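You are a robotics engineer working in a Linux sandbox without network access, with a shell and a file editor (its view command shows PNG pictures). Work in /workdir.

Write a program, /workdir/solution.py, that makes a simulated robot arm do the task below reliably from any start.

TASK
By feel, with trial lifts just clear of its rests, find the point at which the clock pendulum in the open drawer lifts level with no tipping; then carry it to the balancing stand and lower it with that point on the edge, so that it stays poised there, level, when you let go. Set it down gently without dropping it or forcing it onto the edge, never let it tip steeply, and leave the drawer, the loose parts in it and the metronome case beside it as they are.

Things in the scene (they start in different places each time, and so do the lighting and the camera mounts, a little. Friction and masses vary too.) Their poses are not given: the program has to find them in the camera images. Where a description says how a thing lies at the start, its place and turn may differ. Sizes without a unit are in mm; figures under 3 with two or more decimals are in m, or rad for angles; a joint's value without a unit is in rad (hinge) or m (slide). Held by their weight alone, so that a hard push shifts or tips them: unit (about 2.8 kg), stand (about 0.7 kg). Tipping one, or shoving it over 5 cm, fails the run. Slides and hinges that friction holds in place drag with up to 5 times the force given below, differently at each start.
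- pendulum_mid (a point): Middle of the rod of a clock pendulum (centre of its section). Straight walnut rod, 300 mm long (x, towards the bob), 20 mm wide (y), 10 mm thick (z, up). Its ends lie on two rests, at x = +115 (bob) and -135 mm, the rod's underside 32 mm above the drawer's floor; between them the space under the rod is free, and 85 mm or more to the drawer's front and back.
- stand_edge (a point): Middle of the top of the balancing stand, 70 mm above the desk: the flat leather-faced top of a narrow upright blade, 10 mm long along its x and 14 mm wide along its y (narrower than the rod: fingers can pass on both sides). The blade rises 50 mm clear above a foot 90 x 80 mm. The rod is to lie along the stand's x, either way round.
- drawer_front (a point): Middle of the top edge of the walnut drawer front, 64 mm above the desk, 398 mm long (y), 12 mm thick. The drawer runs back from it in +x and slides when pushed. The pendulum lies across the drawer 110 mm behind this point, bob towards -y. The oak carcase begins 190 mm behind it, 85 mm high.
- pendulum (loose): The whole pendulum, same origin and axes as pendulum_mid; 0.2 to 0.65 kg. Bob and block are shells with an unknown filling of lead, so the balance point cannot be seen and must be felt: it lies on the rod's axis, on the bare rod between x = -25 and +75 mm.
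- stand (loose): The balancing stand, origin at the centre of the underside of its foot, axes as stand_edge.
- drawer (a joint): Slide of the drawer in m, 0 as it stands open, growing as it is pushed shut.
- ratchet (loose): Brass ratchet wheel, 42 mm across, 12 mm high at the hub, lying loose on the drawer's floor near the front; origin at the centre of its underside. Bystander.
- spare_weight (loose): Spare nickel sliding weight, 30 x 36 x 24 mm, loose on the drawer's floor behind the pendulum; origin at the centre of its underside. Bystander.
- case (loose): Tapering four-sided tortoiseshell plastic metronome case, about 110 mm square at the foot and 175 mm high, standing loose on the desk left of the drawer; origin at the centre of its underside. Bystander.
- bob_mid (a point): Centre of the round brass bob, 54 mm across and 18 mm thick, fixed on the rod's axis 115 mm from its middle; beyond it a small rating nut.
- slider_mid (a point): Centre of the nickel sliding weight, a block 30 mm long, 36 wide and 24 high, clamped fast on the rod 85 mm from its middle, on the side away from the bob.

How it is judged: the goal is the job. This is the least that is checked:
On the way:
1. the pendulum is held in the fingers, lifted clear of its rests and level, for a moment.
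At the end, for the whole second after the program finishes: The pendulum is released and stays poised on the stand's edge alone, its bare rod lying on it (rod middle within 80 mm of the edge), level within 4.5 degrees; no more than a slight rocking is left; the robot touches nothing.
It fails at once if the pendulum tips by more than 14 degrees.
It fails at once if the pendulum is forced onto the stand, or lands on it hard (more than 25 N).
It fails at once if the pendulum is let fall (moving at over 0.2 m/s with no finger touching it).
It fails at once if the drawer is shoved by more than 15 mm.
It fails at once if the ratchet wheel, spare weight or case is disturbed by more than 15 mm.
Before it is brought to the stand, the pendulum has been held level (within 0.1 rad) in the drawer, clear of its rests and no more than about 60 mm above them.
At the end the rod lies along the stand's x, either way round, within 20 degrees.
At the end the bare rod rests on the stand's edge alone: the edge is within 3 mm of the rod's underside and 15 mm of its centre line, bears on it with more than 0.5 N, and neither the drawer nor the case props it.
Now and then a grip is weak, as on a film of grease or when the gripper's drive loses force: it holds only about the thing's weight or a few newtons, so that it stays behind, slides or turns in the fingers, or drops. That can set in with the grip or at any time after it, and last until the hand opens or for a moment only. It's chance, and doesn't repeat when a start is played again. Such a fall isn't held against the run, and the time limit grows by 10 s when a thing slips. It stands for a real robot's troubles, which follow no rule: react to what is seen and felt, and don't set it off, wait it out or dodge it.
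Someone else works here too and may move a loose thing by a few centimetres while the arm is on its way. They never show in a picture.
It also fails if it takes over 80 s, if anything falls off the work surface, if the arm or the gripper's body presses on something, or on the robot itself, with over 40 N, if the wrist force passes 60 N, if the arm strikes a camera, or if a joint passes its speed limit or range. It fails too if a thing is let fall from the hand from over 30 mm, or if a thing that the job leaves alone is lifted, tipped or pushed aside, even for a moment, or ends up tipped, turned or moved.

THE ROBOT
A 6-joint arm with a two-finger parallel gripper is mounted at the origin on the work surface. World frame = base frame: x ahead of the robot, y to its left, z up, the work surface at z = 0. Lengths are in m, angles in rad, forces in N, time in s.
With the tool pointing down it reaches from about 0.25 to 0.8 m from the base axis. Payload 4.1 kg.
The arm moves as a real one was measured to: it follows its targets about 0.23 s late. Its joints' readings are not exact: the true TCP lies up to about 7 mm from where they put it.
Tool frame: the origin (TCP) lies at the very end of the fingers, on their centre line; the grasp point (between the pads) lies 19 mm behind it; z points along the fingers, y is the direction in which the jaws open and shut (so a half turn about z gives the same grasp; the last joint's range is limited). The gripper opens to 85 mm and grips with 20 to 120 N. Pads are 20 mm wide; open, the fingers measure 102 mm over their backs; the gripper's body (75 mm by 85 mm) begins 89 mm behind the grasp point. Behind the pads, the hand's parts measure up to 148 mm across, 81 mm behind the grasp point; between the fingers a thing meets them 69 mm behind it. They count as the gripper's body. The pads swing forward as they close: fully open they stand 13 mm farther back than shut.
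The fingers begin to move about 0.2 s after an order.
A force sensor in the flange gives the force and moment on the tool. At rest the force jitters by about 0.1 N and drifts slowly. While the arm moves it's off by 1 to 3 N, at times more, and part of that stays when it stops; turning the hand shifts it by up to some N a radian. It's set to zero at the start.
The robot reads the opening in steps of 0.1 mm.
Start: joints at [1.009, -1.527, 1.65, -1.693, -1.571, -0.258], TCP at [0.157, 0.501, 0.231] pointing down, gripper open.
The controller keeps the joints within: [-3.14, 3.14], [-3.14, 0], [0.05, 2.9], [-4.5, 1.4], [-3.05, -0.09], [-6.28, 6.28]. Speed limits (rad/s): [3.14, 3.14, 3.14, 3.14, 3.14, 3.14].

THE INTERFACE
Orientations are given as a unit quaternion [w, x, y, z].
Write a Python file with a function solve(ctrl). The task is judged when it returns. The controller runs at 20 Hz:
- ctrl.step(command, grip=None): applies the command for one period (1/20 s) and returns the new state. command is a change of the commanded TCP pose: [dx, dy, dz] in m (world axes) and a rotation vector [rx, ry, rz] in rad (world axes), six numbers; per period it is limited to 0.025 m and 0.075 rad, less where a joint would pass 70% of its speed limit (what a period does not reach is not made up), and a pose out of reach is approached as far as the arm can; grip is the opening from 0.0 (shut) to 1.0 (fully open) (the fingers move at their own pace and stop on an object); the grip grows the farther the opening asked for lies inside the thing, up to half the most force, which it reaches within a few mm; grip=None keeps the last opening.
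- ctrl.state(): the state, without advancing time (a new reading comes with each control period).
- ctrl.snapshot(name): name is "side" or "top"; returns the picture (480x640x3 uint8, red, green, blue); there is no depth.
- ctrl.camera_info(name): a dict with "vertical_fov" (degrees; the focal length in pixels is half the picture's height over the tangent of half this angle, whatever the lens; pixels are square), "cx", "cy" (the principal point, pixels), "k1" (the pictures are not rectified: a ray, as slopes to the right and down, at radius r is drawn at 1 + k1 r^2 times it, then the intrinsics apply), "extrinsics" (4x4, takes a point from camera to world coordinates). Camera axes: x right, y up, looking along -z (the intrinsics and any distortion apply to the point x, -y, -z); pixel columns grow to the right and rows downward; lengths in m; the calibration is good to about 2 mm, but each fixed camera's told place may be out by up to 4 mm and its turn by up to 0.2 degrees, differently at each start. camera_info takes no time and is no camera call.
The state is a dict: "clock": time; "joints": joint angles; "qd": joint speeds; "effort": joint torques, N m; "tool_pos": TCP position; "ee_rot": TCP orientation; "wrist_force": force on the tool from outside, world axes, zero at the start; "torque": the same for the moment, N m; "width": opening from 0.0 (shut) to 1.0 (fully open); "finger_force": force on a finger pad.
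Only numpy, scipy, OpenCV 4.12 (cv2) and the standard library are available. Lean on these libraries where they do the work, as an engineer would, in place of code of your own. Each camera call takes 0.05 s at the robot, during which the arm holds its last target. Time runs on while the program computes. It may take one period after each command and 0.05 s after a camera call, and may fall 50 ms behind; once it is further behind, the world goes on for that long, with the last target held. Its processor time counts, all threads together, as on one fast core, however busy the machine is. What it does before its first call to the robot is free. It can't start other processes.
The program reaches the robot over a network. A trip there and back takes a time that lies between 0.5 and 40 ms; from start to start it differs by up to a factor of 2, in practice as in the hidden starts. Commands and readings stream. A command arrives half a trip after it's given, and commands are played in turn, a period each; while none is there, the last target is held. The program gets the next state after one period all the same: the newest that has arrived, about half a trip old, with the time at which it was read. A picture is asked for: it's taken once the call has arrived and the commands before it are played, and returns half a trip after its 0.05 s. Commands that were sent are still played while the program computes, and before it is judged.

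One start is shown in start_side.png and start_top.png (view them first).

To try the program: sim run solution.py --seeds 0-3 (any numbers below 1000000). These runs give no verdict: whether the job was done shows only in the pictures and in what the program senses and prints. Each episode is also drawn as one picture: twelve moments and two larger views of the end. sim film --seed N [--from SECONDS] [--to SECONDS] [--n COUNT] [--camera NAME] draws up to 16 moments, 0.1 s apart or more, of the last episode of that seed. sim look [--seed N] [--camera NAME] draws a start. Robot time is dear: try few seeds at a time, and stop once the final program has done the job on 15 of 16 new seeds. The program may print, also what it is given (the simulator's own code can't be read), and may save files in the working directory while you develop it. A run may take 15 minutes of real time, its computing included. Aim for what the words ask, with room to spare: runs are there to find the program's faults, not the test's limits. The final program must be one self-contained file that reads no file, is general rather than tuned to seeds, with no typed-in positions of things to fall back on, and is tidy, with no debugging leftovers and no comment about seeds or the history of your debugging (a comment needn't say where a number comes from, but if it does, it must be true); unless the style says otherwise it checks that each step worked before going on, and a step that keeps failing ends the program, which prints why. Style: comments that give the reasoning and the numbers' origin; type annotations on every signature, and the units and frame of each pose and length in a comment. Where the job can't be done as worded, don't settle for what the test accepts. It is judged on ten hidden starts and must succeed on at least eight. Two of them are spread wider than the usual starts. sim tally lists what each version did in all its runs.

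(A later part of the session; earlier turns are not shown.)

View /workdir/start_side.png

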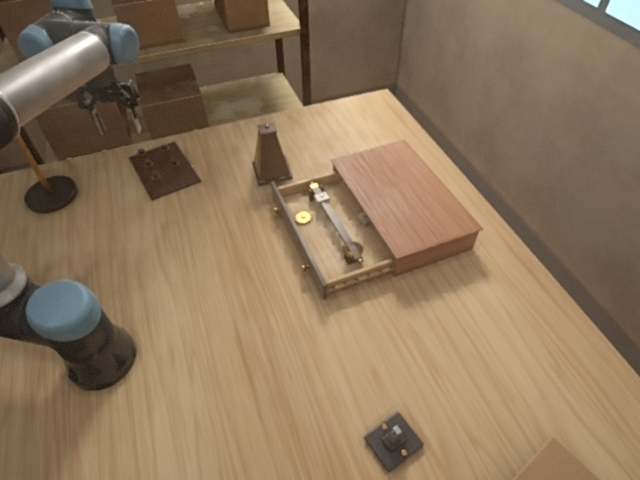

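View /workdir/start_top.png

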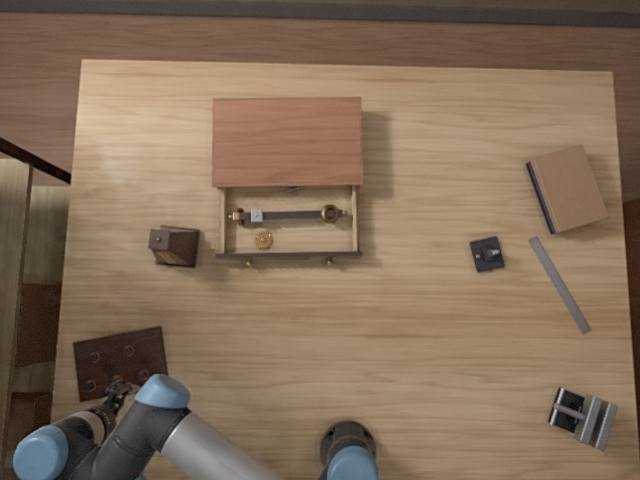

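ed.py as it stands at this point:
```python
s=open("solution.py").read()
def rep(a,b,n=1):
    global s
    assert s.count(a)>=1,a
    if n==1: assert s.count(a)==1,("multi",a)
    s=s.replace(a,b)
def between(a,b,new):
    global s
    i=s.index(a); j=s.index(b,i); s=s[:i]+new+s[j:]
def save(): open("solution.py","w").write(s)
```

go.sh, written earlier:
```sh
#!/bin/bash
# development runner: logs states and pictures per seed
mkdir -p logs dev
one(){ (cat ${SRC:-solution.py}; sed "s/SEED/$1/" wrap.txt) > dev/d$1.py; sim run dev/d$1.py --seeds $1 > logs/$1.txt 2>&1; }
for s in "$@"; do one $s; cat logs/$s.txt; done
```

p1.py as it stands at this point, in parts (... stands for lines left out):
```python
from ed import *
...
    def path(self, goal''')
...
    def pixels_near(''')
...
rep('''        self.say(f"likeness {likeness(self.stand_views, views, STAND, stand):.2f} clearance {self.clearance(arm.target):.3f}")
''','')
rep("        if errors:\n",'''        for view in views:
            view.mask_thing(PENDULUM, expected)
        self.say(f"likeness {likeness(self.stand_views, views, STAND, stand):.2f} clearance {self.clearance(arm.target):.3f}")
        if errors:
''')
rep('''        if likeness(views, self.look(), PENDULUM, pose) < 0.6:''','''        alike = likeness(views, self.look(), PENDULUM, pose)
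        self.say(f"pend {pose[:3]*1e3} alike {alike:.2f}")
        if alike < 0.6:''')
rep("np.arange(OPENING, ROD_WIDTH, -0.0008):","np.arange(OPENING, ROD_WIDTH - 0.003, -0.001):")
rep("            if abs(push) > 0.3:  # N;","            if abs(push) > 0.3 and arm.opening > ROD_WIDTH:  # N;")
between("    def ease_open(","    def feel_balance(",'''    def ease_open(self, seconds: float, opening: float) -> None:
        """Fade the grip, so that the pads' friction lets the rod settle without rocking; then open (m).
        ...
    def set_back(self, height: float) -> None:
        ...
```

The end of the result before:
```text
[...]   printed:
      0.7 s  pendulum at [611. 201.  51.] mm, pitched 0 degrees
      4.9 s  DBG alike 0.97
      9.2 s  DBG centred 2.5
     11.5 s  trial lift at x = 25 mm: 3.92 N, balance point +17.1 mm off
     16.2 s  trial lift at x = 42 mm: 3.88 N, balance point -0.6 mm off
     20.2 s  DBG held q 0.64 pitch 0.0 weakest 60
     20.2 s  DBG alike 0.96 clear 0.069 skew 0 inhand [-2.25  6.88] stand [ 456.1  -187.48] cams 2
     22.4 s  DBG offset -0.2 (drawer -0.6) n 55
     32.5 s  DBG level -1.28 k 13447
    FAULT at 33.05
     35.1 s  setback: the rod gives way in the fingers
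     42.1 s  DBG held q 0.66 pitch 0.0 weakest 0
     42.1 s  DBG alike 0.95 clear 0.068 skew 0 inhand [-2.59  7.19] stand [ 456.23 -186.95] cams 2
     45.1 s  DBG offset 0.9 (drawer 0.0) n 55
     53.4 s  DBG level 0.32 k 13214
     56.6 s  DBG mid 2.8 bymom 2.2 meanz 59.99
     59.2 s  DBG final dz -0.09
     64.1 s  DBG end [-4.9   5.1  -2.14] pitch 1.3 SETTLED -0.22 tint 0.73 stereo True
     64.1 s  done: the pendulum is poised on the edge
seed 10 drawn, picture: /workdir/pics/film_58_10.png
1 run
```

```bash
cd /workdir; python3 - <<'E'
import pickle,solution as S
log,_=pickle.load(open("logs/15.pk","rb"))
for l in log:
    if 27.6<l["clock"]<28.5: print(round(l["clock"],2),S.link_frames(l["joints"])[6,:3,3].round(4),l["wrist_force"].round(1))
E
```

View /workdir/pics/film_56_15.png

```text
27.62 [ 0.5601 -0.316   0.0173] [ 1.3 -2.   0.4]
27.67 [ 0.5601 -0.316   0.0167] [ 1.3 -2.   0.8]
27.72 [ 0.5601 -0.316   0.0161] [ 1.2 -2.1  0.6]
27.77 [ 0.5601 -0.316   0.0155] [ 1.4 -1.9  0.9]
27.82 [ 0.5601 -0.316   0.0149] [ 1.4 -2.   0.8]
27.87 [ 0.5601 -0.316   0.0143] [ 1.4 -2.5  0.8]
27.92 [ 0.5601 -0.316   0.0137] [ 1.6 -2.2  0.8]
27.97 [ 0.5601 -0.316   0.0131] [ 1.1 -2.3  1. ]
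28.02 [ 0.5601 -0.316   0.0125] [ 1.5 -2.1  1. ]
28.07 [ 0.5601 -0.316   0.0119] [ 1.6 -2.   1. ]
28.12 [ 0.5601 -0.316   0.0113] [ 1.4 -2.   2.2]
28.17 [ 0.5602 -0.3161  0.011 ] [-1.1 -0.3  9.1]
28.22 [ 0.5603 -0.3163  0.0108] [-1.9  0.7 13.8]
28.27 [ 0.5605 -0.3164  0.0107] [-1.9  1.  15.9]
28.32 [ 0.5605 -0.3164  0.0108] [-1.   0.4 12.7]
28.37 [ 0.5605 -0.3163  0.0109] [ 0.1 -0.   9.4]
28.42 [ 0.5605 -0.3162  0.011 ] [ 0.7 -1.1  7.5]
28.47 [ 0.5604 -0.3162  0.0111] [ 1.3 -1.4  5.4]
```

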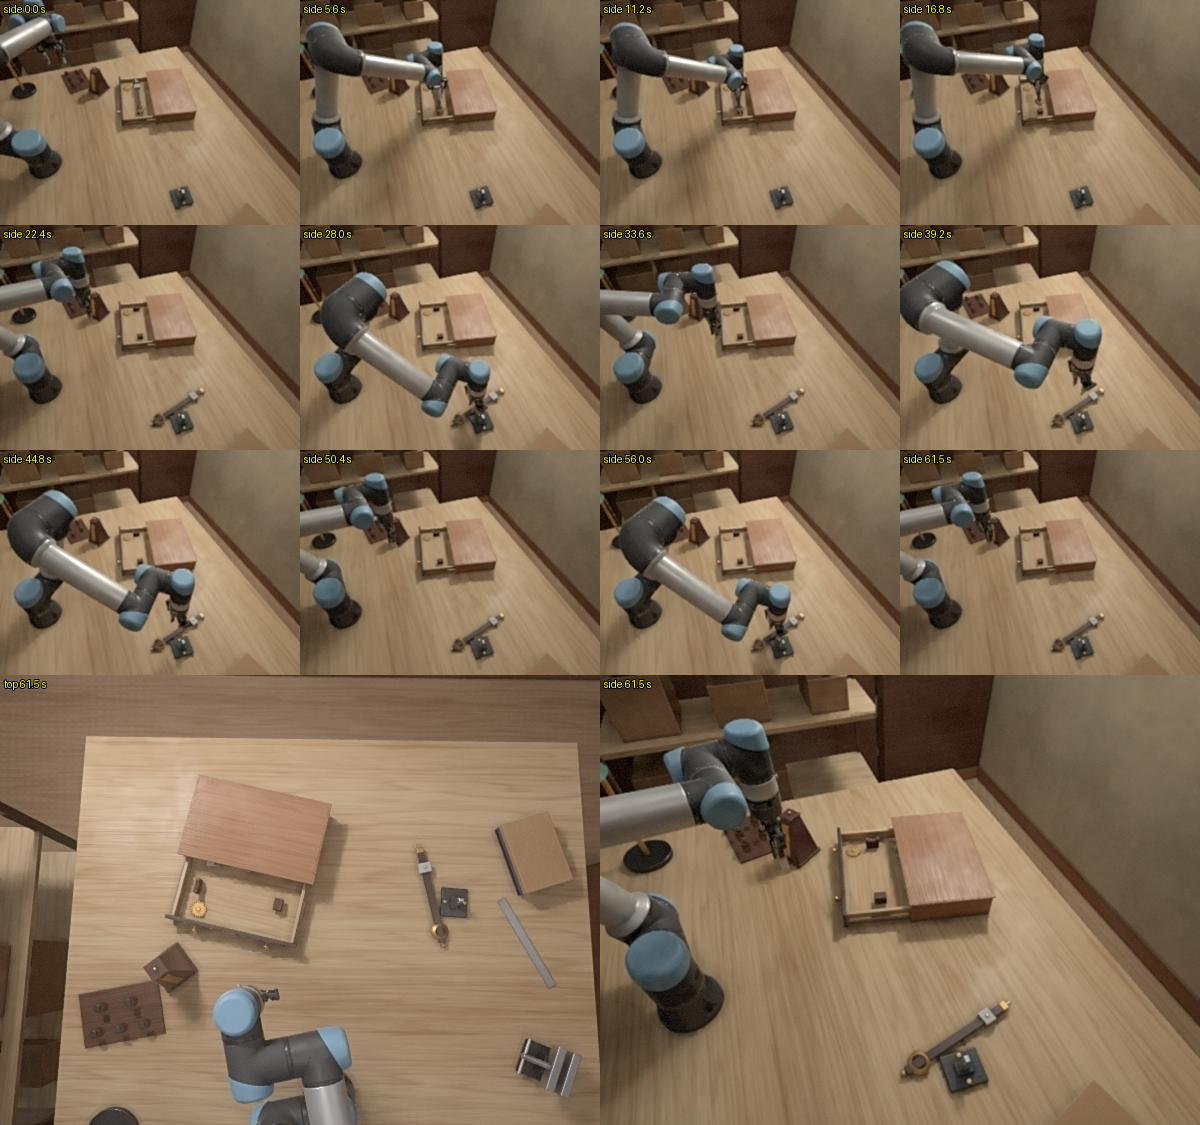

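```bash
cd /workdir; sed -n 1,275p solution.py
```

```bash
cd /workdir; sed -n 490,940p solution.py
```

```text
"""Find a clock pendulum's balance point by feel and poise it on the balancing stand.

1. Fit 3-D models of the pendulum and the stand to the two camera pictures.
2. Lift the rod just clear of its rests; moment / weight says how far the balance point lies
   from the fingers. Set down, regrip there, and repeat until it lifts without a moment.
3. Carry it to the stand. Cameras and arm disagree by more than half the 10 mm edge, so the
   edge is felt: the rod, pitched a little each way, touches one rim of it and then the other.
4. Lower the balance point midway between the rims, ease the fingers open, and look.

Units are m, rad, N, N m and s. Positions, forces and moments are in the world (base) frame
unless a comment says otherwise. A "pose" is [x, y, z, yaw, pitch]: a world position, the
heading of the thing's x axis, and its pitch (positive when that axis points downhill). The
hand's pose is the TCP's position with the yaw and pitch of the rod it holds, x towards the bob.
"""
from dataclasses import dataclass
from itertools import product
from typing import Any, Optional, Sequence

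import cv2
import numpy as np
from scipy.optimize import least_squares
from scipy.spatial.transform import Rotation
from scipy.special import expit

Array = np.ndarray
X, Y, Z, YAW, PITCH = range(5)  # indices into a pose

# Sizes from the task description, m.
ROD_WIDTH = 0.020
ROD_HALF_HEIGHT = 0.005
EDGE_HEIGHT = 0.070  # above the desk
EDGE_LENGTH = 0.010
STROKE = 0.085  # full opening of the jaws
GRASP_DEPTH = 0.019  # the middle of the pads lies this far behind the TCP
BALANCE_RANGE = (-0.025, 0.075)  # pendulum x
LIGHTEST = 0.2 * 9.81  # N

# Sizes measured in pictures or by touch, m.
REST_HEIGHT = 0.051  # world z of the rod's axis on its rests
UNIT_BOX = np.array([[-0.212, -0.118], [0.212, 0.330]])  # drawer unit, resting pendulum's x, y

# Working choices.
OPENING = 0.042  # m; 11 mm of play each side of the rod, yet clear of the loose parts
GRIP_LIMIT = 0.070  # pendulum x; beyond it a pad could meet the bob, which begins at 0.088
TRIAL_LIFT = 0.010  # m; a rod that turned in the fingers could tip by about 7 degrees at most
BALANCED = 0.003  # m between fingers and balance point; far inside the 20 mm pads
TRAVEL_HEIGHT = 0.215  # TCP z; 40 mm above the metronome case
CARRY_HEIGHT = 0.105  # TCP z; 20 mm above the carcase
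HOVER_HEIGHT = EDGE_HEIGHT + 0.009  # TCP z; clears the blade despite the arm's 7 mm error
PROBE_PITCH = np.radians(3.0)  # 1 mm along the rod then shows as 0.1 mm between two touch heights
PROBE_BASE = 0.010  # m between the two touches that measure the rod's slope
PROBE_FORCE = 5.0  # N; about the pendulum's own weight
CONTACT_STIFFNESS = 35e3  # N/m of leather and pads together, measured by pressing
FIRM_GRIP = 50.0  # N on a pad; a sound grip reads 60
LOOKOUT = (0.30, 0.20, TRAVEL_HEIGHT)  # TCP position from which the arm hides neither drawer nor stand
TIME_LIMIT = 80.0
PERIOD = 0.05


class Setback(Exception):
    """A step did not work; the message says why."""


class StandLost(Setback):
    """The stand is not where it was thought to be; the grip is not in doubt."""


class GripFaltered(Setback):
    """The grip weakened over the stand, so the rod may have shifted in the fingers."""


def turn(pose: Array) -> Array:
    """Rotation matrix from a pose's own axes to the world's."""
    return Rotation.from_euler("ZY", pose[YAW:]).as_matrix()


def place(points: Array, pose: Array) -> Array:
    """Points (m) from a pose's own frame to the world."""
    return points @ turn(pose).T + pose[:3]


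def shifted(pose: Array, along: float = 0.0, across: float = 0.0, up: float = 0.0) -> Array:
    """The pose moved horizontally along and across its heading, and vertically (m)."""
    c, s = np.cos(pose[YAW]), np.sin(pose[YAW])
    return pose + [along * c - across * s, along * s + across * c, up, 0.0, 0.0]


def altered(pose: Array, index: int, value: float) -> Array:
    """A copy of the pose with one coordinate replaced."""
    result = pose.copy()
    result[index] = value
    return result


def in_heading(vector: Array, yaw: float) -> Array:
    """A world vector's horizontal part as (along, across) a heading."""
    c, s = np.cos(yaw), np.sin(yaw)
    return vector[..., :2] @ np.array([[c, -s], [s, c]])


def wrap(angle: float) -> float:
    """The same angle in [-pi, pi)."""
    return (angle + np.pi) % (2 * np.pi) - np.pi


# ------------------------------------------------------------------------------ arm model

# Denavit-Hartenberg rows (angle offset, d, a, alpha), fitted to the reported joints and TCP.
DH = [(np.pi, 0.163, 0.0, np.pi / 2), (0.0, 0.0, -0.425, 0.0), (0.0, 0.0, -0.392, 0.0),
      (0.0, 0.134, 0.0, np.pi / 2), (0.0, 0.100, 0.0, -np.pi / 2), (-np.pi / 2, 0.3085, 0.0, 0.0)]
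# Zero errors of the joint readings (rad) and the arm's own weight (N) lumped at frames 2, 3, 5
# and 6, fitted together to the empty arm's joint torques, which they match to their noise. The
# fourth zero is not seen in them and is set to keep the tool upright. Uncorrected, the zeros tilt
# the apparent vertical enough to misplace the edge by 2 mm.
JOINT_ZEROS = np.array([0.0, 0.00579, 0.00390, -0.00969, -0.00111, 0.0])
LINK_WEIGHTS = {2: 53.570, 3: 27.496, 5: 19.658, 6: 5.407}
# A load reading is the six joint torques due to outside forces, then the wrist sensor's force and
# moment. Their scatter as measured at rest, the sensor's widened to cover its drift.
LOAD_NOISE = np.r_[[0.014] * 6, [0.4] * 3, [0.015] * 3]


def link_frames(joints: Array) -> Array:
    """World transforms of the base and the six links; 5 is the wrist centre, 6 the TCP."""
    frames = [np.eye(4)]
    for angle, (offset, d, a, alpha) in zip(joints + JOINT_ZEROS, DH):
        c, s = np.cos(angle + offset), np.sin(angle + offset)
        ca, sa = np.cos(alpha), np.sin(alpha)
        frames.append(frames[-1] @ np.array(
            [[c, -s * ca, s * sa, a * c], [s, c * ca, -c * sa, a * s], [0, sa, ca, d], [0, 0, 0, 1]]))
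    return np.array(frames)


def jacobian(frames: Array, link: int) -> Array:
    """6x6 world-axes Jacobian of a link frame's origin."""
    axes = frames[:6, :3, 2] * (np.arange(6) < link)[:, None]
    return np.vstack([np.cross(axes, frames[link, :3, 3] - frames[:6, :3, 3]).T, axes.T])


class Arm:
    """Moves the hand and feels the load on it. Its positions are corrected for the joints' zeros."""

    def __init__(self, ctrl: Any) -> None:
        self.ctrl = ctrl
        self.state = ctrl.state()
        self.frames = link_frames(self.state["joints"])
        self.load = np.zeros(12)
        self.weakest_grip = 0.0  # N; the least pad force since this was last reset
        # What the controller has been told so far, in its own uncorrected terms.
        self.sent_position = np.asarray(self.state["tool_pos"])
        self.sent_rotation = Rotation.from_quat(self.state["ee_rot"], scalar_first=True)
        # The hand pose aimed at. Tool x points away from the bob, tool z down.
        tool_x = self.sent_rotation.apply([1.0, 0.0, 0.0])
        self.target = np.r_[self.position, np.arctan2(-tool_x[1], -tool_x[0]), 0.0]

    @property
    def position(self) -> Array:
        """The TCP, world, m."""
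        return self.frames[6, :3, 3]

    @property
    def opening(self) -> float:
        """The gap between the pads as read, m."""
        return self.state["width"] * STROKE

    def step(self, target: Optional[Array] = None, opening: Optional[float] = None) -> None:
        """Command a hand pose and an opening (m) for one period, and take a load reading."""
        target = self.target if target is None else target
        position = target[:3] + self.state["tool_pos"] - self.position
        rotation = Rotation.from_euler("ZY", [target[YAW], target[PITCH] + np.pi])
        command = np.r_[position - self.sent_position, (rotation * self.sent_rotation.inv()).as_rotvec()]
        self.state = self.ctrl.step(command, None if opening is None else opening / STROKE)
        self.target, self.sent_position, self.sent_rotation = target.copy(), position, rotation
        self.weakest_grip = min(self.weakest_grip, self.state["finger_force"])
        self.frames = link_frames(self.state["joints"])
        own_weight = sum(w * jacobian(self.frames, link)[2] for link, w in LINK_WEIGHTS.items())
        self.load = np.r_[own_weight - self.state["effort"], self.state["wrist_force"], self.state["torque"]]

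    def hold(self, seconds: float, opening: Optional[float] = None) -> Array:
        """Keep still; returns the mean load reading."""
        loads = []
        for _ in range(round(seconds / PERIOD)):
            self.step(opening=opening)
            loads.append(self.load)
        return np.mean(loads, axis=0)

    def settle(self) -> None:
        """Wait until the arm is so still that braking no longer shows in the joint torques."""
        for _ in range(30):
            self.step()
            if np.abs(self.state["qd"]).max() < 0.005:  # rad/s; the readings jitter by 0.001
                break
        self.hold(0.2)

    def path(self, goal: Array, speed: float, turn_from: float = 0.0) -> Array:
        """Poses, one per period, of a smooth straight move peaking at `speed` (m/s).

        The hand turns only after the share `turn_from` of the time, at up to 1.3 rad/s
        (the interface allows 1.5). A smoothstep peaks at 1.5 times its mean rate.
        """
        change = goal - self.target
        seconds = max(0.25, 1.5 * np.linalg.norm(change[:3]) / speed,
                      1.5 * np.linalg.norm(change[YAW:]) / 1.3 / (1 - turn_from))
        share = np.linspace(0, 1, int(seconds / PERIOD) + 2)[1:, None].repeat(5, axis=1)
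        share[:, YAW:] = np.clip((share[:, YAW:] - turn_from) / (1 - turn_from), 0, 1)
        return self.target + share ** 2 * (3 - 2 * share) * change

    def move(self, goal: Array, speed: float) -> None:
        """Move through free space to a hand pose."""
        for pose in self.path(goal, speed):
            self.step(pose)

    def nearest_yaw(self, yaw: float) -> float:
        """The heading, unwrapped for the shortest turn that the last joint's range allows."""
        change = wrap(yaw - self.target[YAW])
        last_joint = self.state["joints"][5] - change
        if abs(last_joint) > 4.2:  # keeps 2 rad of its range in hand for the base's swing
            change += 2 * np.pi * np.sign(last_joint)
        return self.target[YAW] + change

    def load_model(self) -> Array:
        """12x6 matrix from a wrench at the TCP to the load reading it causes.

        The sensor's moment is about the wrist centre, as comparison with the joint torques shows.
        """
        sensor = np.eye(6)
        sensor[3:, :3] = np.cross(self.frames[6, :3, 3] - self.frames[5, :3, 3], np.eye(3)).T
        return np.vstack([jacobian(self.frames, 6).T, sensor])

    def wrench(self, change: Array, parts: Sequence[int] = range(6)) -> Array:
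        """The force and moment about the TCP that best explain a change of load reading.

        Only the components in `parts` are solved for; the others are known to be zero.
        """
        model = self.load_model()[:, list(parts)] / LOAD_NOISE[:, None]
        result = np.zeros(6)
        result[list(parts)] = np.linalg.lstsq(model, change / LOAD_NOISE, rcond=None)[0]
        return result

    def hanging_load(self, load: Array) -> tuple[float, float]:
        """Weight (N) of what hangs in the still hand, and how far (m) along the rod from the TCP it acts.

        Only the joint torques are used: unlike the sensor's, their zero holds as the arm moves.
        A weight pulls straight down, which leaves Fz, Mx and My to solve for.
        """
        wrench = np.linalg.lstsq(jacobian(self.frames, 6).T[:, 2:5], load[:6], rcond=None)[0]
        weight = -float(wrench[0])
        return weight, float(in_heading(wrench[1:], self.target[YAW])[1]) / max(weight, 0.1)

    def descend(self, floor: float, speed: float, tare: Array, force: float, wait: float = 0.35) -> bool:
        """Go straight down to TCP z `floor`; True if pushed up by `force` first.

        The watch lasts `wait` seconds longer than the motion, since the arm follows 0.23 s late.
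        On contact the target returns to where the hand is, so the lag adds no more force.
        """
        while self.target[Z] > floor or wait > 0:
            wait -= PERIOD * (self.target[Z] <= floor)
            self.step(altered(self.target, Z, max(floor, self.target[Z] - speed * PERIOD)))
            if self.wrench(self.load - tare)[2] > force:
                self.step(altered(self.target, Z, self.position[Z]))
                return True
        return False


# --------------------------------------------------------------------------------- vision

@dataclass(frozen=True)
class Part:
    """A convex piece of a thing; a model lists them from the hindmost to the foremost."""
    corners: Array  # m, in the thing's frame
    tint: tuple[float, float]  # its typical View.chroma less the desk's, read off pictures


def box(x: Sequence[float], y: Sequence[float], z: Sequence[float]) -> Array:
    """Corners of a box from its ranges (m)."""
    return np.array([[a, b, c] for a in x for b in y for c in z])
```

```text
        slider, bob = camera + rays * ((np.array(heights) - camera[2]) / rays[:, 2])[:, None]
        axis = (bob - slider) / np.linalg.norm(bob - slider)
        poses.append(np.r_[slider + 0.085 * axis, np.arctan2(axis[1], axis[0]), -np.arcsin(axis[2])])
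    start = max(poses, key=lambda pose: tint_match(side, PENDULUM, pose))
    return refine([top, side], PENDULUM, start, [X, Y, Z, YAW, PITCH])[0]


# ------------------------------------------------------------------------------------ job

@dataclass(frozen=True)
class Touch:
    """A light press of the held pendulum, or of a fingertip, on the stand."""
    height: float  # TCP z as read, less the give of the contact
    contact: Array  # m from the TCP, along and across the rod; from the moment, so good to about 2 mm


class Job:
    """The steps of the task, and what they have learnt so far."""

    def __init__(self, ctrl: Any) -> None:
        self.ctrl = ctrl
        self.arm = Arm(ctrl)
        self.camera_gap = np.zeros(2)  # world x, y of a point seen from the side less from the top
        self.stand_cameras = 1  # 2 if the side camera too has the stand in its picture
        self.rests = np.zeros(5)  # the pendulum's pose on its rests, once seen
        self.balance = float(np.mean(BALANCE_RANGE))  # pendulum x of the balance point
        self.grip = self.balance  # pendulum x of the fingers
        self.rod_rise = GRASP_DEPTH  # m from the TCP up to the held rod's axis
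        self.picked_at = self.arm.target  # hand pose at which the present grip was taken
        self.over_edge = self.arm.target  # hand pose with the rod level and its balance point over the edge
        self.weight = 0.0  # N
        self.offsets: list[float] = []  # m from fingers to balance point, per period weighed in this grip
        self.handled = False  # whether the fingers have been at the pendulum
        self.stiffness = 12e3  # N/m of the arm, vertically; measured anew at the stand

    def say(self, message: str) -> None:
        """Report progress."""
        print(f"{self.arm.state['clock']:5.1f} s  {message}")

    # Looking

    def look(self) -> list[View]:
        """Top and side view, each camera shifted by half their disagreement."""
        views = [View(self.ctrl, name, self.arm.frames) for name in ("top", "side")]
        views[0].extrinsics[:2, 3] += self.camera_gap / 2
        views[1].extrinsics[:2, 3] -= self.camera_gap / 2
        return views

    def register_cameras(self) -> None:
        """Make the cameras agree at the stand, whose height is known."""
        top, side = (see_stand(view) for view in self.look())
        if top is not None and side is not None and np.linalg.norm((side - top)[:2]) < 0.025:
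            self.camera_gap, self.stand_cameras = (side - top)[:2], 2

    def find_stand(self, views: list[View]) -> Array:
        """The stand's pose, from whichever camera has an open view of it."""
        for view in views[self.stand_cameras - 1::-1]:
            pose = see_stand(view)
            if pose is not None:
                return pose
        raise StandLost("the stand is not to be seen")

    def find_pendulum(self, views: list[View]) -> tuple[Array, bool]:
        """The pendulum's pose, and whether it is on its rests."""
        pose = see_pendulum(views[0])
        if not self.handled:
            self.rests = pose
        along, across = np.abs(in_heading(pose - self.rests, self.rests[YAW]))
        if along < 0.015 and across < 0.010 and abs(wrap(pose[YAW] - self.rests[YAW])) < 0.06:
            return pose, True
        return triangulate_pendulum(*views, pose), False

    # Taking hold

    def reach_for_pendulum(self) -> None:
        """Bring the open fingers down either side of the rod, at the best known balance point."""
        arm = self.arm
        arm.step(opening=OPENING)
        views = self.look()
        pose, on_rests = self.find_pendulum(views)
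        self.say(f"pendulum at {np.round(pose[:3] * 1e3)} mm, pitched {np.degrees(pose[PITCH]):.0f} degrees")
        self.grip = min(self.balance, GRIP_LIMIT)
        rod_height = place(np.array([self.grip, 0.0, 0.0]), pose)[Z]
        hand = np.r_[place(np.array([self.grip, 0.0, -GRASP_DEPTH]), pose), arm.nearest_yaw(pose[YAW]), pose[PITCH]]
        arm.move(altered(hand, Z, TRAVEL_HEIGHT), 0.5)
        arm.move(altered(hand, Z, rod_height + 0.016), 0.3)
        arm.settle()
        alike = likeness(views, self.look(), PENDULUM, pose)
        self.say(f"DBG alike {alike:.2f}")
        if alike < 0.6:  # undisturbed it is 0.9 or so
            raise Setback("the pendulum has been moved")
        # Under a fallen pendulum the fingertips will meet the ground, so they go slower.
        if arm.descend(hand[Z], 0.022 if on_rests else 0.012, arm.hold(0.1), 3.0):
            if arm.position[Z] > rod_height - 0.006:
                raise Setback("a finger met something on the way down to the rod")
            arm.move(shifted(arm.target, up=0.004), 0.03)  # the pads swing forward as they close
        self.rod_rise = rod_height - arm.target[Z]

    def centre_on_rod(self) -> None:
        """Close until one pad feels the rod and centre the hand on it, so that gripping shoves nothing."""
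        arm = self.arm
        self.handled = True
        arm.settle()
        tare = arm.hold(0.2)
        for opening in np.arange(OPENING, ROD_WIDTH - 0.002, -0.001):
            arm.step(opening=max(opening, ROD_WIDTH + 0.001))
            push = in_heading(arm.wrench(arm.load - tare, (0, 1)), arm.target[YAW])[1]
            if abs(push) > 0.3:  # N; a sixth of the lightest pendulum's weight, which friction will hold
                arm.hold(0.25)  # the fingers stop 0.2 s late
                arm.move(shifted(arm.target, across=np.copysign(arm.opening - ROD_WIDTH, push) / 2), 0.03)
                arm.hold(0.2)
                self.say(f"DBG centred {np.copysign(arm.opening - ROD_WIDTH, push) / 2*1e3:.1f}")
                return

    def rod_between_pads(self) -> bool:
        """Whether the opening is the rod's; under the full grip it reads 3 to 4 mm less."""
        return ROD_WIDTH - 0.007 < self.arm.opening < ROD_WIDTH + 0.003

    def ease_open(self, seconds: float, opening: float) -> None:
        """Fade the grip, so that the pads' friction lets the rod settle without rocking; then open (m).

        The rod only starts to turn in the last 4 N of grip, the last 0.25 mm, so most of the time goes there.
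        The pads draw back by about an eighth of what they open, and the arm follows them down.
        """
        shares = np.linspace(0, 1, round(seconds / PERIOD))
        start = self.arm.target
        for widening in np.interp(shares, [0, 0.35, 1], [0.0, 0.00325, 0.00355]):
            self.arm.step(shifted(start, up=-widening / 8), ROD_WIDTH - 0.0035 + widening)
        self.arm.hold(0.3, opening)

    def set_back(self) -> None:
        """Lower the pendulum to where it was picked up and let go.

        The descent is guarded: a rod that has slid down in the fingers arrives early.
        """
        tare = self.arm.hold(0.1)
        self.arm.descend(self.picked_at[Z], 0.009, tare, self.arm.hanging_load(tare)[0] + 2.0)
        self.ease_open(0.25, ROD_WIDTH + 0.012)

    def weigh(self, precision: float, longest: float) -> tuple[float, float]:
        """The hanging weight (N), and the balance point's distance (m) from the fingers along the rod.

        Readings are pooled with this grip's earlier ones until their scatter is down to
        `precision` (m), which takes longer for a light pendulum, but `longest` seconds at most.
        """
        arm = self.arm
        pitch, weights = arm.target[PITCH], []
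        while len(weights) < longest / PERIOD:
            weight, offset = arm.hanging_load(arm.hold(0.25))
            weights += [weight] * 5
            self.offsets += [(offset - self.rod_rise * np.sin(pitch)) / np.cos(pitch)] * 5
            if LOAD_NOISE[4] / np.sqrt(len(self.offsets)) < precision * np.mean(weights):
                break
        return float(np.mean(weights)), float(np.mean(self.offsets))

    def feel_balance(self) -> None:
        """Make trial lifts until the pendulum hangs from its balance point; it stays in the hand."""
        arm = self.arm
        self.picked_at = arm.target.copy()
        for _ in range(5):
            arm.hold(0.35, opening=0.0)
            if not self.rod_between_pads():
                raise Setback(f"the fingers closed to {arm.opening * 1e3:.0f} mm, not on the rod")
            arm.weakest_grip, self.offsets = np.inf, []
            arm.move(shifted(self.picked_at, up=TRIAL_LIFT), 0.03)
            arm.settle()
            weight, offset = self.weigh(0.001, 1.5)
            shift = 0.0
            if not self.rod_between_pads():
                raise Setback("the pendulum slipped out of the fingers")
            if arm.weakest_grip < FIRM_GRIP or weight < 0.85 * max(LIGHTEST, self.weight):
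                self.say(f"trial lift slipped (grip {arm.weakest_grip:.0f} N, load {weight:.1f} N); gripping again")
            else:
                self.say(f"trial lift at x = {self.grip * 1e3:.0f} mm: {weight:.2f} N, "
                         f"balance point {offset * 1e3:+.1f} mm off")
                self.weight, self.balance = weight, self.grip + offset
                shift = np.clip(self.balance, BALANCE_RANGE[0] - 0.010, GRIP_LIMIT) - self.grip
                if abs(shift) < BALANCED:
                    return
            self.set_back()
            self.picked_at = np.r_[place(np.array([shift, 0.0, 0.0]), self.picked_at), self.picked_at[YAW:]]
            self.grip += shift
            arm.move(self.picked_at, 0.08)
            arm.hold(0.35)
        raise Setback("five trial lifts found no balance point")

    # Carrying

    def clearance(self, hand: Array) -> float:
        """Least distance (m), seen from above, between the drawer unit and the pendulum poised at `hand`."""
        rod = np.linspace([-0.165, 0.0, 0.0], [0.165, 0.0, 0.0], 34)  # with the nut and hook on its ends
        outline = np.vstack([part.corners for part in PENDULUM] + [rod]) - [self.balance, 0.0, 0.0]
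        points = in_heading(place(outline, hand) - self.rests[:3], self.rests[YAW])
        return float(np.maximum(UNIT_BOX[0] - points, points - UNIT_BOX[1]).max(axis=1).min())

    def pose_over(self, stand: Array) -> Array:
        """Hand pose over the edge, the way round that keeps the pendulum clear of the drawer unit."""
        options = []
        for way, skew in product((0.0, np.pi), np.radians([0, -5, 5, -10, 10])):
            hand = np.array([*stand[:2], CARRY_HEIGHT, self.arm.nearest_yaw(stand[YAW] + way + skew), 0.0])
            # 20 mm of room comes first, then lying square on the edge, then a short turn.
            cost = (100 * max(0.020 - self.clearance(hand), 0.0) + abs(skew)
                    + 0.01 * abs(hand[YAW] - self.arm.target[YAW]))
            options.append((cost, hand))
        return shifted(min(options, key=lambda option: option[0])[1], along=self.grip - self.balance)

    def carry(self, goal: Array, speed: float, turn_from: float = 0.0) -> None:
        """Move with the pendulum, stopping at once if it leaves the fingers."""
        for pose in self.arm.path(goal, speed, turn_from):
            self.arm.step(pose)
            if not self.rod_between_pads():
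                raise Setback("the pendulum slipped out of the fingers")

    def bring_to_stand(self) -> None:
        """Carry the pendulum over the stand and work out, by sight, how to line it up with the edge."""
        arm = self.arm
        before = self.look()
        stand = self.find_stand(before)
        self.carry(altered(arm.target, Z, max(CARRY_HEIGHT, arm.target[Z])), 0.14)
        # The turn starts late, when the long end has drawn away from the metronome case.
        self.carry(self.pose_over(stand), 0.35, turn_from=0.25)
        self.carry(altered(arm.target, Z, HOVER_HEIGHT), 0.08)
        arm.settle()
        views = self.look()[:self.stand_cameras]
        rod = self.see_held_rod(views)
        for view in views:
            view.mask_thing(PENDULUM, rod)
        alike = likeness(before, views, STAND, stand)
        self.say(f"DBG alike {alike:.2f} clear {self.clearance(arm.target):.3f} skew {np.degrees(wrap(2*(arm.target[YAW]-stand[YAW]))/2):.0f} inhand {in_heading(stand - shifted(rod, along=self.balance), rod[YAW]) * 1e3} stand {stand[:2]*1e3} cams {self.stand_cameras}")
        if alike < 0.85:  # undisturbed it is 0.95 or so
            raise StandLost("the stand has been moved")
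        # Rod and stand in the same pictures share the cameras' errors, and the arm's do not enter.
        along, across = in_heading(stand[:3] - place(np.array([self.balance, 0.0, 0.0]), rod), rod[YAW])
        self.over_edge = altered(shifted(arm.target, along, across), PITCH, arm.target[PITCH] - rod[PITCH])

    def see_held_rod(self, views: list[View]) -> Array:
        """The held pendulum's pose in the pictures, or by the arm's reading if they show too little."""
        hand = np.r_[self.arm.position, self.arm.target[YAW:]]
        expected = np.r_[place(np.array([-self.grip, 0.0, self.rod_rise]), hand), hand[YAW:]]
        rod, quality = refine(views, PENDULUM, expected, [X, Y])
        if self.arm.weakest_grip < FIRM_GRIP:
            turned, turned_quality = refine(views, PENDULUM, rod, [X, Y, PITCH])
            if abs(turned[PITCH] - rod[PITCH]) > np.radians(5):  # sight judges pitch only to about 3 degrees
                rod, quality = turned, turned_quality
        self.say(f"DBG held q {quality:.2f} pitch {np.degrees(rod[PITCH]):.1f} weakest {self.arm.weakest_grip:.0f}")
        return rod if quality > 0.3 and np.linalg.norm((rod - expected)[:2]) < 0.02 else expected

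    # Feeling for the edge

    def touch(self, start: Array, floor: float, force: float, stay: bool = False) -> Touch:
        """From a hand pose go down, at most to TCP z `floor`, press with `force`, and lift off or `stay`."""
        arm = self.arm
        self.carry(start, 0.04)
        arm.settle()
        tare = arm.hold(0.25)
        # With the arm's lag, contact peaks at about 1.5 N per mm/s.
        if not (arm.descend(floor + 0.013, 0.007, tare, 1.5, wait=0.0) or arm.descend(floor, 0.003, tare, 1.0)):
            if arm.weakest_grip < FIRM_GRIP:
                raise GripFaltered("the rod gives way in the fingers")
            raise StandLost("the rod found no edge to rest on")
        arm.step(shifted(arm.target, up=(self.weight - force) / self.stiffness))
        arm.hold(0.25)
        wrenches, heights = [], []
        for _ in range(7):
            wrenches.append(arm.wrench(arm.load - tare))
            heights.append(arm.position[Z])
            # A tenth of the error per period is well damped with the arm's lag of five periods.
            arm.step(shifted(arm.target, up=0.1 * (wrenches[-1][2] - force) / self.stiffness))
        (fx, fy, fz, mx, my, _), height = np.mean(wrenches, axis=0), float(np.mean(heights))
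        if not stay:
            self.carry(altered(arm.target, Z, height + 0.0015), 0.02)
        if arm.weakest_grip < FIRM_GRIP or fz < force / 2:
            raise GripFaltered("the rod gives way in the fingers")
        # The contact is where the force's line of action crosses the height of the edge.
        rise = EDGE_HEIGHT - height
        contact = in_heading(np.array([rise * fx - my, rise * fy + mx]) / fz, start[YAW])
        self.say(f"DBG touch z {(height + fz / CONTACT_STIFFNESS)*1e3:.2f} pitch {np.degrees(start[PITCH]):.1f} rel {contact*1e3} F {fz:.1f}")
        return Touch(height + fz / CONTACT_STIFFNESS, contact)

    def probe(self, along: float, pitch: float) -> Touch:
        """Touch again from just above the edge, moved along the rod (m) and at a new pitch."""
        start = altered(shifted(self.arm.target, along=along), PITCH, pitch)
        start[Z] += abs(along * self.arm.target[PITCH]) / 2 + 0.005 * abs(pitch - self.arm.target[PITCH]) / 2
        return self.touch(start, start[Z] - 0.008, PROBE_FORCE)

    def first_touch(self) -> Touch:
        """Get the rod onto the edge, stepping sideways whenever a fingertip lands on it instead."""
        arm = self.arm
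        floor = EDGE_HEIGHT + ROD_HALF_HEIGHT - self.rod_rise - 0.009  # 9 mm lower than the rod should meet it
        # It starts away from the bob, which may lie close to the balance point.
        start = shifted(self.over_edge, along=PROBE_BASE) + [0, 0, 0, 0, PROBE_PITCH]
        for _ in range(4):
            touch = self.touch(start, floor, PROBE_FORCE)
            if touch.height < EDGE_HEIGHT - 0.007:
                return touch
            touch = self.probe(0.0, start[PITCH])  # a tare from close by places the contact better
            if abs(touch.contact[1]) < 0.007:
                return touch
            # The blade has 6 mm of play between the fingers, so 4 mm steps cannot skip it.
            start = shifted(arm.target, across=np.copysign(0.004, touch.contact[1]))
        raise StandLost("a fingertip keeps landing on the blade")

    def feel_edge(self) -> tuple[Array, float]:
        """Find the edge's middle under the rod.

        Returns the hand pose with the rod level and its balance point just above that middle,
        and the Touch.height at which the rod will lie on it.
        """
        arm = self.arm
        if arm.state["finger_force"] < FIRM_GRIP:
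            raise GripFaltered("the grip is weak")
        if arm.weakest_grip < FIRM_GRIP:
            self.offsets = []  # the rod may have shifted since they were read
        arm.weakest_grip = np.inf
        dr = np.mean(self.offsets) if self.offsets else 0
        self.weight, offset = self.weigh(0.0005, 3.5)
        self.say(f"DBG offset {offset*1e3:.1f} (drawer {dr*1e3:.1f}) n {len(self.offsets)}")
        self.stiffness = float(np.clip(self.weight / max(arm.target[Z] - arm.position[Z], 1e-5), 6e3, 25e3))
        first = self.first_touch()
        down = self.probe(-PROBE_BASE, arm.target[PITCH])
        # Two heights on the same rim give the rod's true slope, however it sits in the fingers.
        slope = float(np.arctan2(down.height - first.height, PROBE_BASE))
        level = arm.target[PITCH] - slope  # the hand's pitch that has the rod level
        self.say(f"DBG level {np.degrees(level):.2f} k {self.stiffness:.0f}")
        if abs(slope - PROBE_PITCH) > np.radians(10):
            raise Setback("the rod has turned in the fingers")
        if not np.radians(2) < slope < np.radians(5):
            slope = PROBE_PITCH
            down = self.probe(0.0, level + slope)
        up = self.probe(0.0, level - slope)
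        # At equal and opposite slopes the rod meets opposite rims. The two heights are equal
        # only if the edge's middle is right under the TCP, and differ in proportion otherwise.
        middle = (down.height - up.height) / (2 * np.tan(slope))
        by_moments = (down.contact[0] + up.contact[0]) / 2
        self.say(f"DBG mid {middle*1e3:.1f} bymom {by_moments*1e3:.1f} meanz {(down.height + up.height) / 2*1e3:.2f}")
        if abs(middle - by_moments) > 0.006:
            raise Setback("heights and moments disagree about the edge")
        height = (down.height + up.height) / 2
        self.rod_rise = EDGE_HEIGHT + ROD_HALF_HEIGHT - height
        balance = offset * np.cos(level) + self.rod_rise * np.sin(level)  # from the TCP, horizontally
        return altered(shifted(arm.target, along=middle - balance), PITCH, level), height

    def poise(self, hand: Array, height: float) -> None:
        """Hand the weight over to the edge and let go."""
        arm = self.arm
        touch = self.touch(hand, hand[Z] - 0.008, self.weight + 1.0, stay=True)
        self.say(f"DBG final dz {(touch.height - height)*1e3:.2f}")
        if abs(touch.height - height + 0.00012) > 0.0002:  # lying flat, the rod sits about 0.12 mm lower
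            raise Setback("the edge is not where it was felt to be")
        self.dbg = View(self.ctrl, "side", arm.frames)
        self.ease_open(1.8, OPENING)

    def check_poised(self) -> None:
        """Draw back and look; the pendulum must lie level at the height of the edge."""
        arm = self.arm
        expected = shifted(arm.target * [1, 1, 0, 1, 0], along=-self.grip, up=EDGE_HEIGHT + ROD_HALF_HEIGHT)
        self.withdraw()
        views = self.look()
        stereo = self.stand_cameras == 2 and views[1].visible_share(PENDULUM, expected) > 0.7
        pose, _ = refine(views[:1 + stereo], PENDULUM, expected, [X, Y, Z, YAW, PITCH] if stereo else [X, Y, YAW])
        v2 = View(self.ctrl, "side", arm.frames); v2.clear = self.dbg.clear
        r0 = refine([self.dbg], PENDULUM, expected, [X, Y, YAW])[0]
        ra, rb = (refine([v], PENDULUM, r0, [X, Y, PITCH])[0] for v in (self.dbg, v2))
        self.say(f"DBG end {(pose-expected)[:3]*1e3} pitch {np.degrees(pose[PITCH]):.1f} SETTLED {np.degrees(rb[PITCH]-ra[PITCH]):.2f} tint {tint_match(views[0], PENDULUM, pose):.2f} stereo {stereo}")
        # A pendulum that has tipped off lies 10 degrees or more askew and has slid by 20 mm or more.
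        if (tint_match(views[0], PENDULUM, pose) < 0.4 or abs(pose[PITCH]) > np.radians(4.5)
                or np.linalg.norm((pose - expected)[:3]) > 0.018):
            raise Setback("the pendulum did not stay level on the edge")

    # Recovering

    def withdraw(self) -> None:
        """Open the empty hand, and go up and back to where the arm hides nothing."""
        arm = self.arm
        arm.hold(0.3 if arm.opening < OPENING - 0.005 else 0.1, opening=OPENING)
        arm.move(altered(arm.target, Z, TRAVEL_HEIGHT), 0.3)
        arm.move(np.r_[LOOKOUT, arm.target[YAW], 0.0], 0.5)
        arm.hold(0.3)

    def regrip_on_edge(self) -> None:
        """Rest the rod on the edge and renew a weak grip, too briefly for it to tip far."""
        arm = self.arm
        self.carry(altered(self.over_edge, Z, arm.target[Z]), 0.04)
        arm.settle()
        arm.descend(EDGE_HEIGHT + ROD_HALF_HEIGHT - self.rod_rise, 0.007, arm.hold(0.1), 3.0)
        arm.hold(0.15, opening=ROD_WIDTH + 0.003)
        arm.hold(0.45, opening=0.0)
        # The rod now lies on the edge, wherever in the fingers it had slid to.
        self.rod_rise = EDGE_HEIGHT + ROD_HALF_HEIGHT - arm.position[Z]

    def back_off(self) -> None:
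        """Hold the pendulum up and aside, towards the drawer, where the cameras can see the stand."""
        arm = self.arm
        high = altered(arm.target, Z, CARRY_HEIGHT + 0.035)  # room for a rod that hangs askew
        self.carry(high, 0.15)
        # The side camera looks in under the arm; the top camera needs it right out of the way.
        way = (self.picked_at - high) * [1, 1, 0, 0, 0]
        share = 0.13 / max(np.linalg.norm(way), 0.13) if self.stand_cameras == 2 else 1.0
        self.carry(high + share * way, 0.3)
        arm.hold(0.25)

    def recover(self, setback: Setback, at_stand: bool) -> None:
        """Get back to a state from which the task can be taken up again."""
        arm = self.arm
        arm.hold(0.15)
        try:
            if self.rod_between_pads() and at_stand:
                if isinstance(setback, GripFaltered) and arm.state["finger_force"] < FIRM_GRIP:
                    self.regrip_on_edge()
                self.back_off()
                return
        except Setback as second:
            self.say(f"setback: {second}")
        if self.rod_between_pads():
            self.set_back()
        self.withdraw()

    def run(self) -> None:
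        """Do the task, starting over from the step that a setback calls for."""
        self.register_cameras()
        for _ in range(5):
            at_stand = False
            try:
                if not self.rod_between_pads():
                    self.reach_for_pendulum()
                    self.centre_on_rod()
                    self.feel_balance()
                at_stand = True
                self.bring_to_stand()
                self.poise(*self.feel_edge())
                self.check_poised()
                self.say("done: the pendulum is poised on the edge")
                return
            except Setback as setback:
                self.say(f"setback: {setback}")
                self.recover(setback, at_stand)
        self.say("giving up after five setbacks")


def solve(ctrl: Any) -> None:
    """Entry point."""
    cv2.setNumThreads(1)
    Job(ctrl).run()
```

```bash
cd /workdir; cat > p9.py <<'E'
from ed import *
import ed,re
ed.s="".join(l for l in ed.s.splitlines(True) if "DBG" not in l and "self.dbg" not in l and "dr = np.mean" not in l)
rep("EDGE_LENGTH = 0.010\n","")
rep('''3. Carry it to the stand. Cameras and arm disagree by more than half the 10 mm edge, so the
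   edge is felt: the rod, pitched a little each way, touches one rim of it and then the other.''',
'''3. Carry it to the stand. The soft 10 mm edge holds the balance point only within about 3 mm of
   its middle, which is finer than cameras and arm agree. So the edge is felt: the rod, pitched
   a little each way, touches one rim of it and then the other.''')
rep("LIGHTEST = 0.2 * 9.81  # N\n","LYING_HEIGHT = 0.0105  # rod's axis when slider (12 mm) and bob (9 mm) lie on the desk\n\n# Other figures from the task description.\nLIGHTEST = 0.2 * 9.81  # N\nTIME_LIMIT = 80.0  # s\nPERIOD = 0.05  # s\n")
rep("nor stand\nTIME_LIMIT = 80.0\nPERIOD = 0.05\n","nor stand\n")
rep("# Working choices.","# Working choices; lengths in m, heights in the world frame.")
rep('''class StandLost(Setback):
    """The stand is not where it was thought to be; the grip is not in doubt."""


''','')
rep("StandLost","Setback",0)
rep('''        # What the controller has been told so far, in its own uncorrected terms.
        self.sent_position = np.asarray(self.state["tool_pos"])
        self.sent_rotation = Rotation.from_quat(self.state["ee_rot"], scalar_first=True)
''','''        # What the controller has been told so far, in its own uncorrected terms.
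        self.sent_position, self.sent_rotation = self.reported_pose()
''')
rep('''    def step(self''','''    def reported_pose(self) -> tuple[Array, Rotation]:
        """The TCP's uncorrected world position (m) and orientation."""
        return np.array(self.state["tool_pos"]), Rotation.from_quat(self.state["ee_rot"], scalar_first=True)

    def step(self''')
rep('''    def path(self''','''    def arrive(self) -> None:
        """Settle after a long move, and make up any way that the joints' speed limits cut short."""
        goal = self.target
        for _ in range(2):
            self.settle()
            if np.linalg.norm(self.position - goal[:3]) < 0.002:  # the payload's sag stays under 1 mm
                return
            self.sent_position, self.sent_rotation = self.reported_pose()
            self.target = np.r_[self.position, goal[YAW:]]
            self.move(goal, 0.1)
        raise Setback(f"the arm cannot reach {np.round(goal[:3], 3)}")

    def path(self''')
rep("at up to 1.3 rad/s","at up to 1.2 rad/s"); rep("/ 1.3 /","/ 1.2 /")
rep("rod_height + 0.016), 0.3)\n        arm.settle()","rod_height + 0.016), 0.3)  # fingertips 11 mm above the rod\n        arm.arrive()")
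rep("HOVER_HEIGHT), 0.08)\n        arm.settle()","HOVER_HEIGHT), 0.08)\n        arm.arrive()")
rep('''        alike = likeness(views, self.look(), PENDULUM, pose)
        if alike < 0.6:''','''        if likeness(views, self.look(), PENDULUM, pose) < 0.6:''')
rep('''        alike = likeness(before, views, STAND, stand)
        if alike < 0.85:''','''        if likeness(before, views, STAND, stand) < 0.85:''')
rep("rod_height = place(np.array([self.grip, 0.0, 0.0]), pose)[Z]","rod_height = max(place(np.array([self.grip, 0.0, 0.0]), pose)[Z], LYING_HEIGHT)")
rep("        if along < 0.015 and across < 0.010 and","        # Limits (m, rad) within which both ends are still over their rests, as measured in pictures.\n        if along < 0.015 and across < 0.010 and")
rep("# Limits (m, rad) within which both ends are still over their rests, as measured in pictures.","# Shifted or turned no more than this (m, rad), both ends are still over their rests.")
rep("    height: float  # TCP z as read, less the give of the contact","    height: float  # m; the TCP's world z, had the contact not given under the force")
rep("        self.camera_gap = np.zeros(2)  # world","        self.camera_gap = np.zeros(2)  # m; world")
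rep("np.linalg.norm((side - top)[:2]) < 0.025:","np.linalg.norm((side - top)[:2]) < 0.025:  # the same thing")
rep("        for view in views[self.stand_cameras - 1::-1]:","        for view in reversed(views[:self.stand_cameras]):  # the side camera is nearer and less often blocked")
rep('''    def bring_to_stand(self) -> None:
        """Carry the pendulum over the stand and work out, by sight, how to line it up with the edge."""
        arm = self.arm
        before = self.look()
        stand = self.find_stand(before)
        self.carry(altered(arm.target, Z, max(CARRY_HEIGHT, arm.target[Z])), 0.14)
''','''    def lift_out(self) -> None:
        """Raise the pendulum to carrying height, unless the grip weakens while it can still be set back."""
        arm = self.arm
        for pose in arm.path(altered(arm.target, Z, max(CARRY_HEIGHT, arm.target[Z])), 0.14):
            arm.step(pose)
            if arm.weakest_grip < FIRM_GRIP or not self.rod_between_pads():
                raise Setback("the grip weakened on the way up")
        arm.hold(0.2)

    def bring_to_stand(self) -> None:
        """Carry the pendulum over the stand and work out, by sight, how to line it up with the edge."""
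        arm = self.arm
        before = self.look()
        stand = self.find_stand(before)
''')
rep("                    self.feel_balance()\n","                    self.feel_balance()\n                    self.lift_out()\n")
rep('''        tare = self.arm.hold(0.1)
        self.arm.descend(self.picked_at[Z], 0.009, tare, self.arm.hanging_load(tare)[0] + 2.0)
''','''        arm = self.arm
        if arm.target[Z] > self.picked_at[Z] + 0.030:  # further than it can slide and still be held
            arm.move(shifted(self.picked_at, up=0.030), 0.1)
            arm.settle()
        tare = arm.hold(0.1)
        arm.descend(self.picked_at[Z], 0.009, tare, arm.hanging_load(tare)[0] + 2.0)
''')
rep("        return rod if quality > 0.3 and","        # True fits explain 0.5 or more and land within 10 mm of the arm's reading.\n        return rod if quality > 0.3 and")
rep("        # With the arm's lag, contact peaks at about 1.5 N per mm/s.\n","        # With the arm's lag, contact peaks at about 1.5 N per mm/s; the last 13 mm go slowest.\n")
rep("        arm.step(shifted(arm.target, up=(self.weight - force)","        # The arm is a spring: this much more travel turns the hanging weight into the pressing force.\n        arm.step(shifted(arm.target, up=(self.weight - force)")
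rep('''        start[Z] += abs(along * self.arm.target[PITCH]) / 2 + 0.005 * abs(pitch - self.arm.target[PITCH]) / 2
''','''        # With the edge up to 10 mm from the TCP, shift and turn bring it this much closer to the rod.
        nearing = abs(along * pitch) + 0.010 * abs(pitch - self.arm.target[PITCH])
        start[Z] += max(nearing - 0.0008, 0.0)  # lifting off has left 1.5 mm
''')
rep("            if touch.height < EDGE_HEIGHT - 0.007:\n","            if touch.height < EDGE_HEIGHT - 0.003:  # the fingertips have passed the top\n")
rep("            if abs(touch.contact[1]) < 0.007:\n","            if abs(touch.contact[1]) < 0.007:  # under a rod that sits low in the fingers\n")
rep("        self.weight, offset = self.weigh(0.0005, 3.5)\n","        self.weight, offset = self.weigh(0.0005, 3.5)\n        # The known weight and the sag it causes give the arm's stiffness at this reach.\n")
rep('''        if abs(slope - PROBE_PITCH) > np.radians(10):
            raise Setback("the rod has turned in the fingers")
        if not np.radians(2) < slope < np.radians(5):
''','''        if abs(level) > np.radians(30):
            raise Setback("the rod has turned too far in the fingers")
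        if not np.radians(2) < slope < np.radians(5):  # too flat to pick out one rim, or needlessly steep
''')
rep("        if abs(middle - by_moments) > 0.006:\n","        if abs(middle - by_moments) > 0.006:  # three times the moments' scatter\n")
rep("+ 0.00012) > 0.0002:  # lying flat, the rod sits about 0.12 mm lower","+ 0.00012) > 0.00016:  # flat, it is measured to sit 0.06 to 0.17 mm lower")
rep("        height = (down.height + up.height) / 2\n","        self.say(f\"edge felt {middle * 1e3:+.1f} mm from the fingers, balance point {offset * 1e3:+.1f} mm\")\n        height = (down.height + up.height) / 2\n")
rep("and the Touch.height at which the rod will lie on it.","and the mean Touch.height of the two rims.")
rep('''        """Hand the weight over to the edge and let go."""''','''        """From the hand pose, give the weight over to the edge and let go; `height` is the rims' Touch.height."""''')
rep('''        self.withdraw()
        views = self.look()
        stereo''','''        if arm.state["clock"] > TIME_LIMIT - 7.0:  # the look takes 5 s
            arm.move(shifted(arm.target, up=0.05), 0.15)
            self.say("released on the edge; no time is left to look at it")
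            return
        self.withdraw()
        views = self.look()
        stereo''')
rep('''        # A pendulum that has tipped off lies 10 degrees or more askew and has slid by 20 mm or more.
''','''        # One that tips off leans by 10 degrees or more and slides along the edge by centimetres.
''')
rep('''            raise Setback("the pendulum did not stay level on the edge")
''','''            raise Setback("the pendulum did not stay level on the edge")
        slope = f", pitched {np.degrees(pose[PITCH]):+.1f} degrees" if stereo else ""
        self.say(f"done: the pendulum is seen poised on the edge{slope}")
''')
rep('''                self.say("done: the pendulum is poised on the edge")\n''','')
rep("way = (self.picked_at - high)","way = (self.rests - high)")
rep("        # The side camera looks in under the arm; the top camera","        # The side camera looks in under the arm after 0.13 m; the top camera")
rep("the top camera needs it right out of the way.","the top one needs it right away.")
rep("the top one needs it right away.","the top one needs the whole way.")
rep("        self.say(f\"setback: {second}\")\n","        self.say(f\"setback: {second}\")\n")
save()
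E
python3 p9.py; grep -n "stereo\|refine(\[v\]\|r0" solution.py; awk 'length>120' solution.py; python3 -m pyflakes solution.py 2>/dev/null
FLT='("y<-.1 and z>.1",.4,26)' ./go.sh 15;  FLT='("z>.07",.4,26)' ./go.sh 12
sed 's/shifted(arm.target, along, across), PITCH/shifted(arm.target, along, across + 0.007), PITCH/; s/self.camera_gap, self.stand_cameras = (side - top)\[:2\], 2/pass/; s/        return Touch(/        self.say(f"T {height*1e3:.1f} {contact*1e3}")\n        return Touch(/' solution.py > x1.py; SRC=x1.py ./go.sh 11
```

```text
872:        stereo = self.stand_cameras == 2 and views[1].visible_share(PENDULUM, expected) > 0.7
873:        pose, _ = refine(views[:1 + stereo], PENDULUM, expected, [X, Y, Z, YAW, PITCH] if stereo else [X, Y, YAW])
878:        slope = f", pitched {np.degrees(pose[PITCH]):+.1f} degrees" if stereo else ""
solution.py:856:9: local variable 'arm' is assigned to but never used
seed 15: ran (64.06 s, 2.91 s of it while the program computed)
  peaks (forces smoothed over 0.04 s; joint_speed as a share of its limit): {'wrist_N': 25.87, 'joint_speed': 0.33}
  printed:
      0.7 s  pendulum at [572. 272.  51.] mm, pitched 0 degrees
     10.7 s  trial lift at x = 25 mm: 5.15 N, balance point +8.0 mm off
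     15.5 s  trial lift at x = 33 mm: 5.14 N, balance point +0.0 mm off
    FAULT at 18.4083
     18.7 s  setback: the pendulum slipped out of the fingers
     21.8 s  pendulum at [ 588. -208.    8.] mm, pitched 2 degrees
     33.9 s  trial lift at x = 33 mm: 5.17 N, balance point +1.4 mm off
     54.5 s  edge felt +3.0 mm from the fingers, balance point +0.1 mm
     62.5 s  done: the pendulum is seen poised on the edge, pitched +0.7 degrees
seed 15 drawn, picture: /workdir/pics/film_59_15.png
1 run
seed 12: ran (58.34 s, 2.6 s of it while the program computed)
  peaks (forces smoothed over 0.04 s; joint_speed as a share of its limit): {'wrist_N': 4.53, 'joint_speed': 0.4}
  printed:
      0.7 s  pendulum at [587. 115.  51.] mm, pitched 0 degrees
     11.0 s  trial lift at x = 25 mm: 3.78 N, balance point -33.2 mm off
     16.3 s  trial lift at x = -8 mm: 3.77 N, balance point -0.7 mm off
    FAULT at 16.8333
     17.6 s  setback: the pendulum slipped out of the fingers
     19.9 s  pendulum at [588. 115.  51.] mm, pitched 0 degrees
     29.3 s  trial lift at x = -9 mm: 3.75 N, balance point +1.3 mm off
     49.1 s  edge felt +6.4 mm from the fingers, balance point +2.9 mm
     56.8 s  done: the pendulum is seen poised on the edge, pitched +0.9 degrees
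seed 12 drawn, picture: /workdir/pics/film_60_12.png
1 run
seed 11: ran (50.45 s, 1.51 s of it while the program computed)
  peaks (forces smoothed over 0.04 s; joint_speed as a share of its limit): {'wrist_N': 5.02, 'joint_speed': 0.47}
  printed:
      0.7 s  pendulum at [542.  52.  51.] mm, pitched 0 degrees
     11.3 s  trial lift at x = 25 mm: 3.92 N, balance point -5.0 mm off
     16.4 s  trial lift at x = 20 mm: 3.92 N, balance point +0.1 mm off
     27.5 s  T 70.8 [-9.24 -7.25]
     29.8 s  T 70.9 [ -5.03 -12.64]
     34.9 s  T 56.4 [-2.29 -5.69]
     37.6 s  T 57.0 [ 9.76 -2.2 ]
     40.8 s  T 56.8 [-4.92 -1.85]
     40.8 s  edge felt +1.3 mm from the fingers, balance point -1.2 mm
     43.5 s  T 56.8 [ 3.19 -7.09]
     49.0 s  done: the pendulum is seen poised on the edge
seed 11 drawn, picture: /workdir/pics/film_61_11.png
1 run
```

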